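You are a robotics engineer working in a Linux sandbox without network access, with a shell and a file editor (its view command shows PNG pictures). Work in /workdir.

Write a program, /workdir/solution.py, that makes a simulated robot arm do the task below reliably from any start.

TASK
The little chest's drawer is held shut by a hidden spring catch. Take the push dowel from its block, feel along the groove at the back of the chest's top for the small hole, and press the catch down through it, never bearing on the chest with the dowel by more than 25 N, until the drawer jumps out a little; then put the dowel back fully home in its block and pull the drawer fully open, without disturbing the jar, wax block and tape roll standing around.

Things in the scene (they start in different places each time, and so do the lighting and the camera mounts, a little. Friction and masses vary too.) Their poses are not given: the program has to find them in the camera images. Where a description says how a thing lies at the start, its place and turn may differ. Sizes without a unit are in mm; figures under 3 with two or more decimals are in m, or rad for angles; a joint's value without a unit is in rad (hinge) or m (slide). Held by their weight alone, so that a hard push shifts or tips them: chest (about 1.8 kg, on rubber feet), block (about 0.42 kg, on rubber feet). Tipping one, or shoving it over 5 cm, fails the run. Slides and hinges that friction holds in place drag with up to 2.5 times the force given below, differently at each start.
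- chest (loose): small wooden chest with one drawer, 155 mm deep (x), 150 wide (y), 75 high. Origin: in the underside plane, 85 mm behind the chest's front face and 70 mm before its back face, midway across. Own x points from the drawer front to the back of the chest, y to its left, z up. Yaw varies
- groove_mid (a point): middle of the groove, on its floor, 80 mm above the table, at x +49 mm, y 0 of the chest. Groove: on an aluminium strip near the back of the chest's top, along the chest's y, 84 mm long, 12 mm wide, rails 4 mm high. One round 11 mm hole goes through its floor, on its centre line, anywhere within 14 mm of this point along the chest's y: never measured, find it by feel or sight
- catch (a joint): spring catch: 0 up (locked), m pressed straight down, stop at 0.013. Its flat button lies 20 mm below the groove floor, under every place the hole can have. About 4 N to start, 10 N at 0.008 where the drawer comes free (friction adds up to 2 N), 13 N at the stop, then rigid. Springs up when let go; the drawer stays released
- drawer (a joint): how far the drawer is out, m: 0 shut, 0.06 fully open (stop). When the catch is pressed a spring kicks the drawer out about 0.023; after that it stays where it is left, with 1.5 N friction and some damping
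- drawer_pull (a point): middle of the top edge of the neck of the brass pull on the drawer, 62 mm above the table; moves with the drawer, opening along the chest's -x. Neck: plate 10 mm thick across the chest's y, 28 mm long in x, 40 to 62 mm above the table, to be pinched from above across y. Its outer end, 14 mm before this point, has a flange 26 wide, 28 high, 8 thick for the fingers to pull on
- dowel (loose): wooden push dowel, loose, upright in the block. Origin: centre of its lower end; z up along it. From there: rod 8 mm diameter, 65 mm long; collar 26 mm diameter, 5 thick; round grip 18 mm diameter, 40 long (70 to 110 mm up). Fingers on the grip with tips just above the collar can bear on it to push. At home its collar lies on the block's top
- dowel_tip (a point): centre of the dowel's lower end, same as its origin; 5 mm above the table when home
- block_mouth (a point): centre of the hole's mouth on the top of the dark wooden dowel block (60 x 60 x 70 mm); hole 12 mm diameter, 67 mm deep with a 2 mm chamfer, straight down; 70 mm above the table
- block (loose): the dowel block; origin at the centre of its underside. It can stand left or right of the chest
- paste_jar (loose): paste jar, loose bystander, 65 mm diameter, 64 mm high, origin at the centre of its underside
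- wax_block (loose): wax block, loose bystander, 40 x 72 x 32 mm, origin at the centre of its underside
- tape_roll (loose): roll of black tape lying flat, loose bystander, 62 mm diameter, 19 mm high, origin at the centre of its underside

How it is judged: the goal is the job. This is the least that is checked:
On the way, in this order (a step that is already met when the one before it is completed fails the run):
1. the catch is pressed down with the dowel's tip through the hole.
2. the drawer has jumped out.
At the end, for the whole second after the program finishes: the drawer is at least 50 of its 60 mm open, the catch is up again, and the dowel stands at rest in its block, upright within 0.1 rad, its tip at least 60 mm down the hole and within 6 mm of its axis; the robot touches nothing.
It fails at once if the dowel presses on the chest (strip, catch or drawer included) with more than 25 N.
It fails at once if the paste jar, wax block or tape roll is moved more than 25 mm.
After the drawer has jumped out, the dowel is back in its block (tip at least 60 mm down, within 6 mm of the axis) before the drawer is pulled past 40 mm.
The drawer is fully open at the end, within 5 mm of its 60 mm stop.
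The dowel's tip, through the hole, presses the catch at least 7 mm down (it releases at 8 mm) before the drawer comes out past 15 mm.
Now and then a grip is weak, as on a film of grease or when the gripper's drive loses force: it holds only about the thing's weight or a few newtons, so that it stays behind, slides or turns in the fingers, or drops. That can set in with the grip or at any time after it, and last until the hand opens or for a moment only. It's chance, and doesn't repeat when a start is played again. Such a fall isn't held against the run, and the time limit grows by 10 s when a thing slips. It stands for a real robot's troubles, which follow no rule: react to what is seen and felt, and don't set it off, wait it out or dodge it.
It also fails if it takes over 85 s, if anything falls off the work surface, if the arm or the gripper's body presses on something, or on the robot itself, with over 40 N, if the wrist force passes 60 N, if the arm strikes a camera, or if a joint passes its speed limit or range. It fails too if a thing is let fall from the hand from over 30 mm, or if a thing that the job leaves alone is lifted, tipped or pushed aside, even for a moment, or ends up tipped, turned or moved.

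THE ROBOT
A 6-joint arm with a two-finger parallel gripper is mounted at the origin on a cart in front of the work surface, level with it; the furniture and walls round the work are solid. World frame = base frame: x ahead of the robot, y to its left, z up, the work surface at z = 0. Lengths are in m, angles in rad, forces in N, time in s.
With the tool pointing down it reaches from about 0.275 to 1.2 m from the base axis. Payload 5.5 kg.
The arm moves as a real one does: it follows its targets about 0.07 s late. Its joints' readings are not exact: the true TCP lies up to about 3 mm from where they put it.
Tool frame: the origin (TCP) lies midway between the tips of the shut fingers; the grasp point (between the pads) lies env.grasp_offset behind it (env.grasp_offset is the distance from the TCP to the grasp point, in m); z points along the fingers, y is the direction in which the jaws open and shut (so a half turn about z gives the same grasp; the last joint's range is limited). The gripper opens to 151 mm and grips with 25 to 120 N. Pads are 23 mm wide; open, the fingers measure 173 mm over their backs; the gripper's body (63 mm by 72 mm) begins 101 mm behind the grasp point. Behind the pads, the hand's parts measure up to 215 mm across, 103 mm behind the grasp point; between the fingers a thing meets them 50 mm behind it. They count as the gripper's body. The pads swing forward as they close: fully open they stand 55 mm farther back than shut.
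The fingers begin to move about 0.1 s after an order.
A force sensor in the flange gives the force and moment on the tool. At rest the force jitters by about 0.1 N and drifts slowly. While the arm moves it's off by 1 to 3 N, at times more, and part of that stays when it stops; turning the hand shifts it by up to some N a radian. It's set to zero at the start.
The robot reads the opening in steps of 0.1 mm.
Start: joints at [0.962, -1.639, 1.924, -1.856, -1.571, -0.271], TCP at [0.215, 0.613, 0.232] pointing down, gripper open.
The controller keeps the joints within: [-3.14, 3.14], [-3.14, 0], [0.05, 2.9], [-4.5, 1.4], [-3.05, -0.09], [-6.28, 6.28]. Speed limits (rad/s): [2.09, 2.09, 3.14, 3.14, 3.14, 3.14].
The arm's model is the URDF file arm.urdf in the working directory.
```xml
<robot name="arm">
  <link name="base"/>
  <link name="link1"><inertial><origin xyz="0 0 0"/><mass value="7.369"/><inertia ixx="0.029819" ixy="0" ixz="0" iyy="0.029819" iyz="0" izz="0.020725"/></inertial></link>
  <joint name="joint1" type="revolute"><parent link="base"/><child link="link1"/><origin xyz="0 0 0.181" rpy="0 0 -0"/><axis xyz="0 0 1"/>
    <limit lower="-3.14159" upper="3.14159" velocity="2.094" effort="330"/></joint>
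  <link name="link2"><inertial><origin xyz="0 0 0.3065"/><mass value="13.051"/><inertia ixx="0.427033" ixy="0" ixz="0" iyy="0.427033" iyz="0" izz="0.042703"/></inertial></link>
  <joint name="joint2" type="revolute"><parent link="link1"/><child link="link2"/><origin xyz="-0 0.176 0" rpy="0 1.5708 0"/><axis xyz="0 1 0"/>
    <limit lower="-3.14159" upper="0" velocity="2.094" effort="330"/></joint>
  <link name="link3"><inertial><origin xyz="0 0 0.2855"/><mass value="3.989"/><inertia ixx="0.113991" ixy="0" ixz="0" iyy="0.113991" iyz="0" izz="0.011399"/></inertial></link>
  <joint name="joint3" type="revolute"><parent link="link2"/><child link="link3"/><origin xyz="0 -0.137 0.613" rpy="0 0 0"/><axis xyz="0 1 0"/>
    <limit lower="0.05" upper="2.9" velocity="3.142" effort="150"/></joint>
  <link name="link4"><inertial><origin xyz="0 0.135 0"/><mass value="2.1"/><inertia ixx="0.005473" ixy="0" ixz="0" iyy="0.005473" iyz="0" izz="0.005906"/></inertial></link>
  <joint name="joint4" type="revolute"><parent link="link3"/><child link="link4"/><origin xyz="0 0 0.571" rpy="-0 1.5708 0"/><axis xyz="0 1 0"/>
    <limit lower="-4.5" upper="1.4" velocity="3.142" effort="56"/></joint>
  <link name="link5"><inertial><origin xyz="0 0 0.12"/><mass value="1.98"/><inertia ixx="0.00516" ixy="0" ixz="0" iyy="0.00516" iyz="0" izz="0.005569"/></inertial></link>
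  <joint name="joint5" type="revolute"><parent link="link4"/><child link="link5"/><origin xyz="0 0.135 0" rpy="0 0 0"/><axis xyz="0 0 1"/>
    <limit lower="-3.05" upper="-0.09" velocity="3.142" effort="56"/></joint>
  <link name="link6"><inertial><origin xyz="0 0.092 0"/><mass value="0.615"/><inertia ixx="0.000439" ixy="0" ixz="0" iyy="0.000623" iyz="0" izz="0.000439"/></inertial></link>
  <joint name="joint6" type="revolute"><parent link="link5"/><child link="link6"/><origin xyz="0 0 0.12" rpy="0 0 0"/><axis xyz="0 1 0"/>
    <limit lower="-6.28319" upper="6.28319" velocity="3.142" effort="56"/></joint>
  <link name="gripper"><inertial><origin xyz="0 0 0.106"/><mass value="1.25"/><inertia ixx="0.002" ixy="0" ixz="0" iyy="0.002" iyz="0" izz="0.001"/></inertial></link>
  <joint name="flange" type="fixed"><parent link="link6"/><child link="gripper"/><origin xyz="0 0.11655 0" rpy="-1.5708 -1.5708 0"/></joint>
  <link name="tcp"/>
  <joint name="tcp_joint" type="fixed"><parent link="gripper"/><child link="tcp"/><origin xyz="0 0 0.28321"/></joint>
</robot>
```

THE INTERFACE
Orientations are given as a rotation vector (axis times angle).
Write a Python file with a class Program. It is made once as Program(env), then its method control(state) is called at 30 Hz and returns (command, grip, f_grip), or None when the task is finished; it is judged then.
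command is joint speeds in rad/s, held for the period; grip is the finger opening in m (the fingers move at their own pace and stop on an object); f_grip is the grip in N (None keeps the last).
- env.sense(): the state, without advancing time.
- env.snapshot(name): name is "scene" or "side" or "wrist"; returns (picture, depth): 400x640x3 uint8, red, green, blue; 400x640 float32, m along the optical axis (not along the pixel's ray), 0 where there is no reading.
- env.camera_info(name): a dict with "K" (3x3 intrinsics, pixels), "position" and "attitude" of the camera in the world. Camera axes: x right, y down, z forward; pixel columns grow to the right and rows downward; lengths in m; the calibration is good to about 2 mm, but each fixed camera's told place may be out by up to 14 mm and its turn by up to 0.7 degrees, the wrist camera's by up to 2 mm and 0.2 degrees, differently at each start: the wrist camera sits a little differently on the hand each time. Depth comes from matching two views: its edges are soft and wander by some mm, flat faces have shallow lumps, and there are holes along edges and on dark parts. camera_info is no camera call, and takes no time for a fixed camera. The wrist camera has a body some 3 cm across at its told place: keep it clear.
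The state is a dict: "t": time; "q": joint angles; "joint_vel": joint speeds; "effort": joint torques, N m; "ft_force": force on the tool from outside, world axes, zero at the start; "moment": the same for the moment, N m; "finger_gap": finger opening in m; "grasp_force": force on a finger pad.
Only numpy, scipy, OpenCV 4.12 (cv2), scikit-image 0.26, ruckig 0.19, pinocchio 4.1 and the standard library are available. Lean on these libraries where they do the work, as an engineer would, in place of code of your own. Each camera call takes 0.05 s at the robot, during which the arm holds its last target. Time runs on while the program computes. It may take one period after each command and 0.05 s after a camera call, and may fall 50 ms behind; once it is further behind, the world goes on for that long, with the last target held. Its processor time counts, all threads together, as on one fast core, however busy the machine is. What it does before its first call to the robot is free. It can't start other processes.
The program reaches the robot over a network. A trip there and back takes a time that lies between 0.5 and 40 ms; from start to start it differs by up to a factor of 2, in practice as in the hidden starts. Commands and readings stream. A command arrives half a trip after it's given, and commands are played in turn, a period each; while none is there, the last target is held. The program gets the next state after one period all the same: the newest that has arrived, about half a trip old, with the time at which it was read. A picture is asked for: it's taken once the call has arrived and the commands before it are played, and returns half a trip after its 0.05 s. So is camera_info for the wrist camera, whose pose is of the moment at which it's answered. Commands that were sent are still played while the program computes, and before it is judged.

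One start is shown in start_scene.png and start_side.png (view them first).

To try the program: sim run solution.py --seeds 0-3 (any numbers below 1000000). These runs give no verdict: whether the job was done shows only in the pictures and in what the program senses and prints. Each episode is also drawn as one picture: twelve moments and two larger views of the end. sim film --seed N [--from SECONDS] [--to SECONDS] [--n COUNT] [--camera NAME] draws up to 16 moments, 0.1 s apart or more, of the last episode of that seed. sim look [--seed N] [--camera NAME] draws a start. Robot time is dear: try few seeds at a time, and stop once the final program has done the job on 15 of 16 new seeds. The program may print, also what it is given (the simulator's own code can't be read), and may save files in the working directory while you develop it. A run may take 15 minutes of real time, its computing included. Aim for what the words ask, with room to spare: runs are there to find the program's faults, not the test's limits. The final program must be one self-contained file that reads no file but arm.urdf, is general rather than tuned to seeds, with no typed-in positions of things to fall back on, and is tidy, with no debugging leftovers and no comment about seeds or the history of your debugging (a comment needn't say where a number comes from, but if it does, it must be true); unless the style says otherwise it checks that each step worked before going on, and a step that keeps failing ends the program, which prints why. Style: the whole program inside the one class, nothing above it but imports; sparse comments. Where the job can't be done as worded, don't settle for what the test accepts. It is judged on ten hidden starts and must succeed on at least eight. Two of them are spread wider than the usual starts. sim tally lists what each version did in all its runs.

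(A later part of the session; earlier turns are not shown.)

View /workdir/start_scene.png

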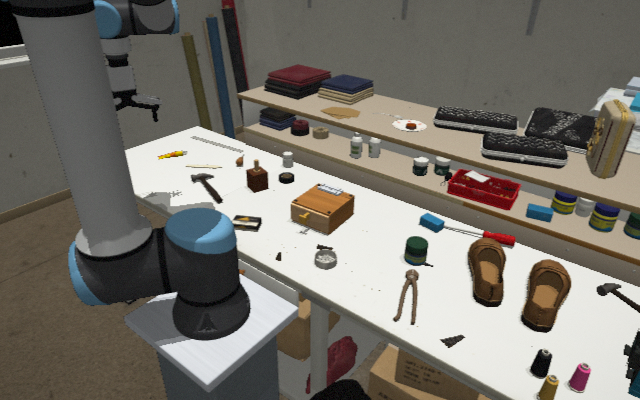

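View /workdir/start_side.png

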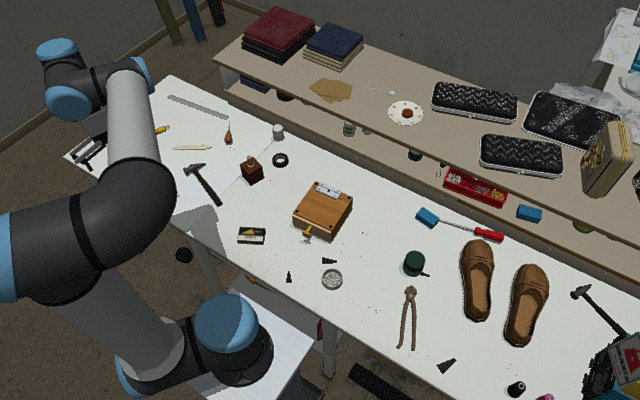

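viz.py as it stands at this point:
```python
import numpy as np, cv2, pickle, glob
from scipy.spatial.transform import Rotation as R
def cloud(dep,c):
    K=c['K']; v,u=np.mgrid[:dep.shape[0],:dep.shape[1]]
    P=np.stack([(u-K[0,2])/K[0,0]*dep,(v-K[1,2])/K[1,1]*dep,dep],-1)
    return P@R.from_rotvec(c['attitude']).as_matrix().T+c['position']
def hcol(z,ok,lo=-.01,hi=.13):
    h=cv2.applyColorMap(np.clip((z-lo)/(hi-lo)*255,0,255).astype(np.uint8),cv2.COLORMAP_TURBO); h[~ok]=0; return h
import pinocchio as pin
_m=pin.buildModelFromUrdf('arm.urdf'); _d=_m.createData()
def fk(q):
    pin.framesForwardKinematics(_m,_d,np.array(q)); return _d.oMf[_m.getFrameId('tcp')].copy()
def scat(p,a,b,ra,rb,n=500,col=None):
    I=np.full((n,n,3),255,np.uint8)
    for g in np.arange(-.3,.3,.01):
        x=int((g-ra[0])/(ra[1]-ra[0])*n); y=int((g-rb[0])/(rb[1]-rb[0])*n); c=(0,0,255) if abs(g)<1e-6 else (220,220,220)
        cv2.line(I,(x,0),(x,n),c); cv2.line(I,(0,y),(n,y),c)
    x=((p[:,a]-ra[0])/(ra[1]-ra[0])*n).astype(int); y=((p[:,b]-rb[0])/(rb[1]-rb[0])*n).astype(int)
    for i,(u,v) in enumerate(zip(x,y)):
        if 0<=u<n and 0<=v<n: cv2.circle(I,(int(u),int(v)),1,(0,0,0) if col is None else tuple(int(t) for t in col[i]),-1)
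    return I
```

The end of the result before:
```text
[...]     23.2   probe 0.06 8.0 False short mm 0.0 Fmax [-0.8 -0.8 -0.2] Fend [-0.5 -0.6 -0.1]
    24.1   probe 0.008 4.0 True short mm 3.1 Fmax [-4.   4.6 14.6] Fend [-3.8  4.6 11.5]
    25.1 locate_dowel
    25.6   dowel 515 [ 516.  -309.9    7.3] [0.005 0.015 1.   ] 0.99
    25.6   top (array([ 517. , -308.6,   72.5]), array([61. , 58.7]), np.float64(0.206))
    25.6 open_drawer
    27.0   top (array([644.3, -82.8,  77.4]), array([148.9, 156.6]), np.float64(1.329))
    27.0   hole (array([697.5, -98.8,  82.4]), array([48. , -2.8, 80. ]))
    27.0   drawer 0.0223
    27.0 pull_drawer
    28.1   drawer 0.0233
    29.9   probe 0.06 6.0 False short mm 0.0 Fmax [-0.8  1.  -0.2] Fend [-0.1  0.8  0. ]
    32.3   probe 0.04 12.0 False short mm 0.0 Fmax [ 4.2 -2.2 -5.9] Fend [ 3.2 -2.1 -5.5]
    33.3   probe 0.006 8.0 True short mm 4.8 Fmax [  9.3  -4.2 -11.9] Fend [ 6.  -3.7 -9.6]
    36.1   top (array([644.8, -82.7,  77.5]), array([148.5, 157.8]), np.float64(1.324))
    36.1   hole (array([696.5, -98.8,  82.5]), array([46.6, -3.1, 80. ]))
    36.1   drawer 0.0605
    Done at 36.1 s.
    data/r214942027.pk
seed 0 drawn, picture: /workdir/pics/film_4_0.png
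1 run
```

View /workdir/pics/film_4_0.png

```bash
cd /workdir; cat > tr.py <<'E'
import sys
from viz import *
sh,log=pickle.load(open(sys.argv[1],'rb'))
for a,b,k in zip(sys.argv[2::3],sys.argv[3::3],sys.argv[4::3]):
    for st,pose,ph,z in [l for l in log if float(a)<=l[0]['t']<=float(b)][::int(k)]:
        print(f"{st['t']:.2f}",ph,(fk(st['q']).translation*1e3).round(2),(pose[:3]*1e3).round(1),(st['ft_force']-z).round(1),round(st['finger_gap']*1e3,1),round(st['grasp_force'],1))
    print()
E
python tr.py data/r214942027.pk 7.5 8.3 2 14.8 17.6 3 23.5 24.6 1 29.9 34.2 3
```

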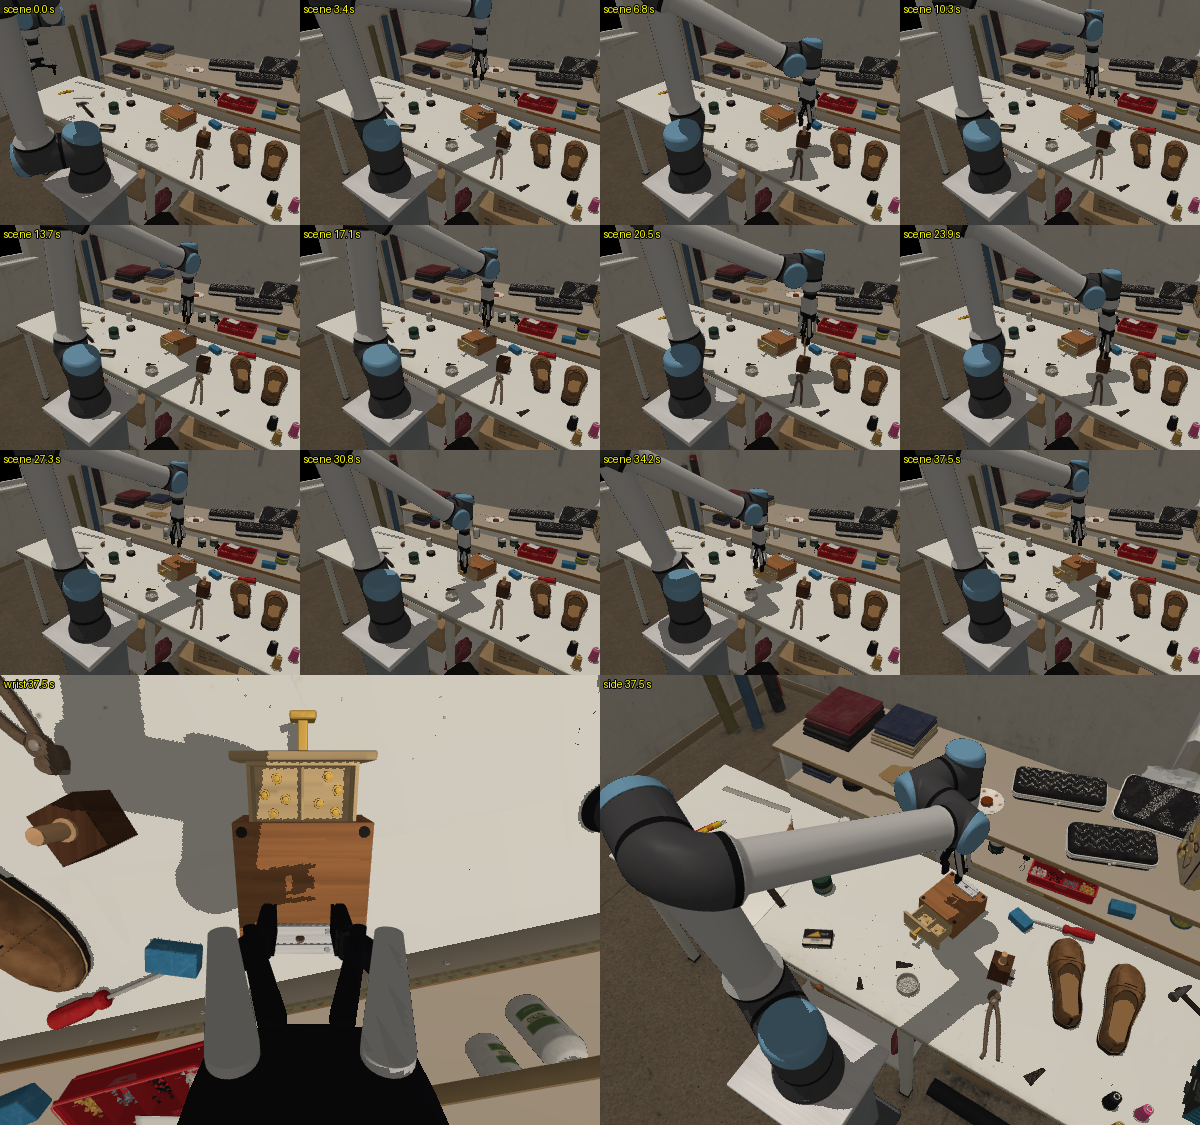

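```text
7.53 pick [ 517.54 -308.63   80.2 ] [ 517.6 -308.6   80.2] [ 0.2 -0.4 -0.2] 40.0 0.0
7.59 pick [ 517.55 -308.64   80.22] [ 517.6 -308.6   80.2] [ 0.2 -0.4 -0.1] 38.5 0.0
7.66 pick [ 517.55 -308.63   80.22] [ 517.6 -308.6   80.2] [ 0.3 -0.2 -0.2] 28.3 0.0
7.72 pick [ 517.55 -308.64   80.22] [ 517.6 -308.6   80.2] [-0.9 -1.4  2.2] 17.7 2.6
7.79 pick [ 517.72 -308.81   80.51] [ 517.6 -308.6   80.2] [-0.8  0.8  4.5] 16.1 39.4
7.86 pick [ 517.71 -308.81   80.51] [ 517.6 -308.6   80.2] [-0.8  0.5  4.5] 16.1 39.4
7.92 pick [ 517.71 -308.81   80.51] [ 517.6 -308.6   80.6] [-0.7  0.6  4.6] 16.1 39.4
7.99 pick [ 517.69 -308.79   80.56] [ 517.6 -308.6   83.4] [-0.1 -0.3  1.7] 16.0 39.4
8.06 pick [ 517.44 -308.51   81.32] [ 517.6 -308.5   90.2] [ 0.4  0.  -2.6] 16.0 39.6
8.12 pick [ 517.22 -308.22   85.  ] [ 517.6 -308.5   99.6] [-0.6  0.1 -2.7] 16.0 39.6
8.19 pick [ 517.21 -308.12   92.47] [ 517.6 -308.4  109.6] [-0.2  0.3 -2. ] 16.0 39.6
8.26 pick [ 517.36 -308.21  102.19] [ 517.6 -308.3  119.6] [ 0.6 -0.5 -1.5] 16.0 39.6

14.82 press_catch [696.45 -98.58 137.97] [696.5 -98.6 138. ] [-0.7 -0.1 -0.2] 16.0 39.6
14.92 press_catch [696.46 -98.59 137.96] [696.5 -98.6 137.7] [-0.5 -0.2 -0.3] 16.0 39.6
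15.02 press_catch [696.48 -98.6  137.69] [696.5 -98.6 136.9] [-0.9 -0.1 -0.2] 16.0 39.6
15.12 press_catch [696.47 -98.59 136.98] [696.5 -98.6 136.1] [-0.8 -0.   0. ] 16.0 39.6
15.22 press_catch [696.46 -98.59 136.17] [696.5 -98.6 135.3] [-0.9 -0.1  0.9] 16.0 39.8
15.32 press_catch [696.81 -98.71 135.81] [696.5 -98.6 134.5] [-1.6  0.4  8.1] 16.0 40.4
15.42 press_catch [696.99 -98.77 135.31] [696.5 -98.6 133.7] [-2.6  0.4  9.1] 16.0 40.6
15.52 press_catch [697.03 -98.79 134.57] [696.5 -98.6 132.9] [-2.7  0.3  9.5] 16.0 40.7
15.62 press_catch [697.06 -98.8  133.81] [696.5 -98.6 132.1] [-1.7  0.5 10.2] 16.0 40.7
15.72 press_catch [697.09 -98.81 133.06] [696.5 -98.6 131.3] [-1.6  1.  10.5] 16.0 40.8
15.82 press_catch [697.12 -98.82 132.31] [696.5 -98.6 130.5] [-2.1  1.  10.9] 16.0 40.8
15.92 press_catch [697.15 -98.83 131.55] [696.5 -98.6 129.7] [-2.3  1.2 11.1] 16.0 40.9
16.02 press_catch [697.18 -98.84 130.79] [696.5 -98.6 128.9] [-2.5  1.4 11.9] 16.0 40.9
16.12 press_catch [697.22 -98.85 130.03] [696.5 -98.6 128.1] [-2.3  1.4 12.1] 16.0 41.0
16.22 press_catch [697.24 -98.87 129.27] [696.5 -98.6 127.3] [-2.4  1.3 12.5] 16.0 41.0
16.32 press_catch [697.26 -98.87 128.49] [696.5 -98.6 126.7] [-2.7  1.4 12.7] 16.0 41.0
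16.42 press_catch [697.22 -98.86 127.79] [696.5 -98.6 126.6] [-2.3  0.7 11.1] 16.0 41.0
16.52 press_catch [697.11 -98.81 127.38] [696.5 -98.6 126.6] [-1.4  1.   9.5] 16.0 41.0
16.62 press_catch [697.13 -98.82 127.37] [696.5 -98.6 126.6] [-1.3  0.9  9.5] 16.0 41.0
16.72 press_catch [697.13 -98.82 127.38] [696.5 -98.6 126.6] [-1.3  1.2  9.5] 16.0 41.0
16.82 press_catch [697.13 -98.82 127.38] [696.5 -98.6 126.6] [-1.2  1.   9.2] 16.0 41.0
16.92 press_catch [697.13 -98.82 127.38] [696.5 -98.6 126.6] [-1.4  1.   9.4] 16.0 41.0
17.02 press_catch [697.13 -98.82 127.37] [696.5 -98.6 126.6] [-1.2  1.1  9.3] 16.0 41.0
17.12 press_catch [697.13 -98.82 127.37] [696.5 -98.6 126.6] [-1.2  1.   9.3] 16.0 41.0
17.22 press_catch [697.13 -98.82 127.38] [696.5 -98.6 126.6] [-1.3  1.   9.3] 16.0 41.0
17.32 press_catch [697.13 -98.82 127.38] [696.5 -98.6 126.6] [-1.1  0.8  9.2] 16.0 41.0
17.42 press_catch [697.13 -98.82 127.38] [696.5 -98.6 126.6] [-1.4  0.9  9.1] 16.0 41.0
17.58 press_catch [697.13 -98.82 127.38] [696.5 -98.6 127. ] [-1.4  1.   9.4] 16.0 41.0

23.52 stow [ 516.12 -308.92   83.75] [ 516.1 -309.    82.9] [-0.2  0.5  0.1] 16.0 39.8
23.55 stow [ 516.12 -308.92   83.51] [ 516.1 -309.    82.7] [0.1 0.2 0.2] 16.0 39.8
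23.58 stow [ 516.11 -308.91   83.25] [ 516.1 -309.    82.4] [ 0.4  0.  -0.2] 16.0 39.8
23.62 stow [ 516.11 -308.91   82.97] [ 516.1 -309.    82.1] [-0.1 -0.2 -0.4] 16.0 39.8
23.65 stow [ 516.1 -308.9   82.7] [ 516.1 -309.    81.9] [-0.3 -0.5 -0.1] 16.0 39.8
23.68 stow [ 516.1  -308.9    82.43] [ 516.1 -309.    81.6] [-0.6 -0.1  0.3] 16.0 39.8
23.72 stow [ 516.1  -308.9    82.16] [ 516.1 -309.    81.3] [-0.3 -0.1  0.2] 16.0 39.8
23.75 stow [ 516.1 -308.9   81.9] [ 516.1 -309.    81.1] [-0.5  0.  -0.1] 16.0 39.8
23.78 stow [ 516.1  -308.9    81.63] [ 516.1 -309.    80.8] [ 0.2 -0.   0.2] 16.0 39.8
23.82 stow [ 516.1  -308.9    81.36] [ 516.1 -309.    80.5] [ 0.1 -0.2 -0.3] 16.0 39.8
23.85 stow [ 516.1  -308.9    81.09] [ 516.1 -309.    80.3] [ 0.1  0.1 -0.2] 16.0 39.8
23.88 stow [ 516.1  -308.9    80.83] [ 516.1 -309.    80. ] [ 0.   0.  -0.4] 16.0 39.8
23.92 stow [ 516.1  -308.9    80.56] [ 516.1 -309.    79.7] [-0.2  0.1  1.3] 16.0 39.8
23.95 stow [ 516.2  -308.99   80.44] [ 516.1 -309.    80.4] [-1.9  2.8  9.3] 16.0 40.6
23.98 stow [ 516.29 -309.06   80.37] [ 516.1 -309.    80.4] [-4.   4.6 14.6] 16.0 41.5
24.02 stow [ 516.35 -309.11   80.43] [ 516.1 -309.    80.4] [-3.8  4.6 11.5] 16.0 41.4
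24.05 stow [ 516.26 -309.02   80.53] [ 516.1 -309.    80.4] [-1.9  2.5  3.3] 16.0 40.4
24.08 stow [ 516.18 -308.96   80.54] [ 516.1 -309.    80.4] [-0.8  1.   2.1] 16.0 40.2
24.12 stow [ 516.17 -308.95   80.54] [ 516.1 -309.    80.4] [-0.7  1.2  2.3] 16.0 40.2
24.15 stow [ 516.17 -308.95   80.53] [ 516.1 -309.    80.4] [-0.6  1.   2.6] 16.0 40.2
24.18 stow [ 516.17 -308.95   80.52] [ 516.1 -309.    80.4] [-0.1  0.3 -0.5] 17.5 8.5
24.22 stow [ 516.15 -308.94   80.47] [ 516.1 -309.    80.4] [0.3 0.2 0.4] 22.4 0.0
24.25 stow [ 516.16 -308.95   80.46] [ 516.1 -309.    80.4] [0.3 0.1 0.4] 27.6 0.0
24.28 stow [ 516.16 -308.96   80.45] [ 516.1 -309.    80.4] [0.3 0.2 0.2] 29.8 0.0
24.32 stow [ 516.15 -308.96   80.45] [ 516.1 -309.    80.4] [0.2 0.1 0.1] 30.0 0.0
24.35 stow [ 516.15 -308.95   80.44] [ 516.1 -309.    80.4] [0.4 0.1 0. ] 30.0 0.0
24.38 stow [ 516.15 -308.95   80.44] [ 516.1 -309.    80.4] [ 0.1 -0.2  0. ] 30.0 0.0
24.42 stow [ 516.15 -308.95   80.44] [ 516.1 -309.    80.4] [0.2 0.  0.2] 30.0 0.0
24.45 stow [ 516.15 -308.95   80.44] [ 516.1 -309.    80.5] [ 0.4 -0.1  0. ] 30.0 0.0
24.48 stow [ 516.15 -308.95   80.44] [ 516.1 -309.    80.8] [ 0.4  0.1 -0.2] 30.0 0.0
24.52 stow [ 516.15 -308.95   80.45] [ 516.1 -309.    81.8] [ 0.1 -0.   0.3] 30.0 0.0
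24.55 stow [ 516.14 -308.94   80.51] [ 516.1 -309.    83.6] [ 0.5 -0.1 -0.3] 30.0 0.0
24.58 stow [ 516.07 -308.87   80.76] [ 516.1 -309.    86.5] [ 0.4  0.1 -0.3] 30.0 0.0

29.91 pull_drawer [523.22 -52.26  44.8 ] [523.3 -52.3  44.9] [-0.1  0.6 -0.2] 40.0 0.0
30.01 pull_drawer [523.26 -52.28  44.86] [523.3 -52.3  44.9] [-0.1  0.5  0.2] 40.0 0.0
30.11 pull_drawer [523.27 -52.28  44.87] [523.3 -52.3  44.9] [-0.1  0.2 -0.2] 28.3 0.0
30.21 pull_drawer [523.27 -52.28  44.87] [523.3 -52.3  44.9] [-0.2  0.4 -0.1] 12.4 0.0
30.31 pull_drawer [523.71 -52.15  45.23] [523.3 -52.3  44.9] [0.  4.3 6.6] 7.2 40.1
30.41 pull_drawer [523.71 -52.15  45.23] [523.3 -52.3  44.9] [-0.1  4.2  6.5] 7.2 40.1
30.51 pull_drawer [523.71 -52.15  45.23] [523.3 -52.3  44.9] [-0.2  4.2  6.3] 7.2 40.1
30.61 pull_drawer [523.71 -52.15  45.23] [523.3 -52.3  44.9] [-0.   4.2  6.6] 7.2 40.0
30.71 pull_drawer [523.71 -52.15  45.23] [523.3 -52.3  44.9] [-0.   4.3  6.4] 7.2 40.0
30.81 pull_drawer [523.71 -52.15  45.23] [523.3 -52.3  44.9] [-0.3  4.3  6.8] 7.2 40.0
30.91 pull_drawer [523.71 -52.15  45.23] [523.3 -52.3  44.9] [-0.2  4.3  6.6] 7.2 40.0
31.01 pull_drawer [523.71 -52.15  45.23] [523.3 -52.3  44.9] [0.1 4.3 6.5] 7.2 40.0
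31.11 pull_drawer [523.71 -52.15  45.23] [523.1 -52.2  44.9] [ 0.1  0.1 -0.1] 7.2 40.0
31.21 pull_drawer [523.65 -52.16  45.25] [521.4 -51.8  44.9] [ 3.1 -0.6 -2.9] 7.2 39.9
31.31 pull_drawer [522.32 -51.87  45.27] [517.8 -50.9  44.9] [ 4.5 -0.9 -4.6] 7.2 39.9
31.41 pull_drawer [518.92 -51.02  45.26] [513.9 -50.   44.9] [ 3.9 -1.5 -4.1] 7.2 39.9
31.51 pull_drawer [514.99 -50.05  45.23] [510.  -49.   44.9] [ 3.2 -1.4 -4.4] 7.1 39.9
31.61 pull_drawer [511.08 -49.09  45.22] [506.1 -48.1  44.9] [ 3.5 -1.7 -4.8] 7.1 40.0
31.71 pull_drawer [507.18 -48.12  45.2 ] [502.2 -47.1  44.9] [ 3.5 -1.5 -5.4] 7.1 40.0
31.81 pull_drawer [503.28 -47.16  45.18] [498.3 -46.1  44.9] [ 3.7 -1.7 -4.9] 7.1 40.0
31.91 pull_drawer [499.37 -46.2   45.17] [494.5 -45.2  44.9] [ 4.2 -2.2 -5.9] 7.1 40.0
32.01 pull_drawer [495.47 -45.24  45.15] [491.  -44.3  44.9] [ 3.4 -1.4 -5.5] 7.1 40.0
32.11 pull_drawer [491.91 -44.36  45.13] [489.6 -44.   44.9] [ 3.1 -1.8 -5.6] 7.1 40.0
32.21 pull_drawer [490.18 -43.94  45.13] [489.6 -44.   44.9] [ 2.7 -2.1 -5. ] 7.1 40.0
32.31 pull_drawer [489.98 -43.9   45.14] [489.6 -44.   44.9] [ 3.2 -2.1 -5.5] 7.1 40.0
32.41 pull_drawer [489.98 -43.9   45.13] [489.5 -44.   44.9] [ 2.5 -1.5 -4.6] 7.1 40.1
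32.51 pull_drawer [489.95 -43.89  45.14] [489.1 -43.9  44.9] [ 3.1 -1.7 -5.3] 7.1 40.0
32.61 pull_drawer [489.63 -43.81  45.14] [488.5 -43.7  44.9] [ 3.1 -2.2 -5.1] 7.1 40.0
32.71 pull_drawer [489.08 -43.68  45.13] [488.  -43.6  44.9] [ 3.1 -1.9 -5.2] 7.1 40.0
32.81 pull_drawer [488.49 -43.53  45.13] [487.4 -43.4  44.9] [ 2.9 -1.9 -5. ] 7.1 40.0
32.91 pull_drawer [487.9  -43.39  45.13] [486.8 -43.3  44.9] [ 2.7 -2.  -5.1] 7.1 40.0
33.01 pull_drawer [487.32 -43.25  45.13] [486.2 -43.1  44.9] [ 2.5 -2.1 -5. ] 7.1 40.0
33.11 pull_drawer [486.73 -43.1   45.12] [485.6 -43.   44.9] [ 2.7 -1.8 -4.8] 7.1 40.0
33.21 pull_drawer [486.45 -43.05  45.23] [486.5 -43.2  44.9] [  9.3  -4.2 -11.9] 7.0 40.2
33.31 pull_drawer [486.61 -43.1   45.07] [486.5 -43.2  44.9] [-1.1 -0.9 -0.4] 7.0 41.9
33.41 pull_drawer [486.71 -43.11  45.07] [486.5 -43.2  44.9] [  4.3  -2.6 -11.3] 8.7 20.9
33.51 pull_drawer [486.49 -43.19  44.87] [486.5 -43.2  44.9] [ 0.1 -3.8 -6.4] 24.0 0.0
33.61 pull_drawer [486.48 -43.21  44.87] [486.5 -43.2  44.9] [ 0.2 -4.  -6.5] 39.1 0.0
33.71 pull_drawer [486.49 -43.21  44.87] [486.5 -43.2  44.9] [ 0.2 -4.1 -6.6] 40.0 0.0
33.81 pull_drawer [486.48 -43.21  44.87] [486.5 -43.2  45.3] [ 0.2 -3.9 -6.7] 40.0 0.0
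33.91 pull_drawer [486.38 -43.16  45.2 ] [486.5 -43.2  50.9] [ 0.4 -4.4 -7.2] 40.0 0.0
34.01 pull_drawer [486.1  -43.05  49.76] [486.5 -43.2  64.2] [ 0.  -4.3 -8.2] 40.0 0.0
34.11 pull_drawer [486.15 -43.07  61.96] [486.5 -43.2  79.2] [ 0.  -4.  -7.1] 40.0 0.0
```

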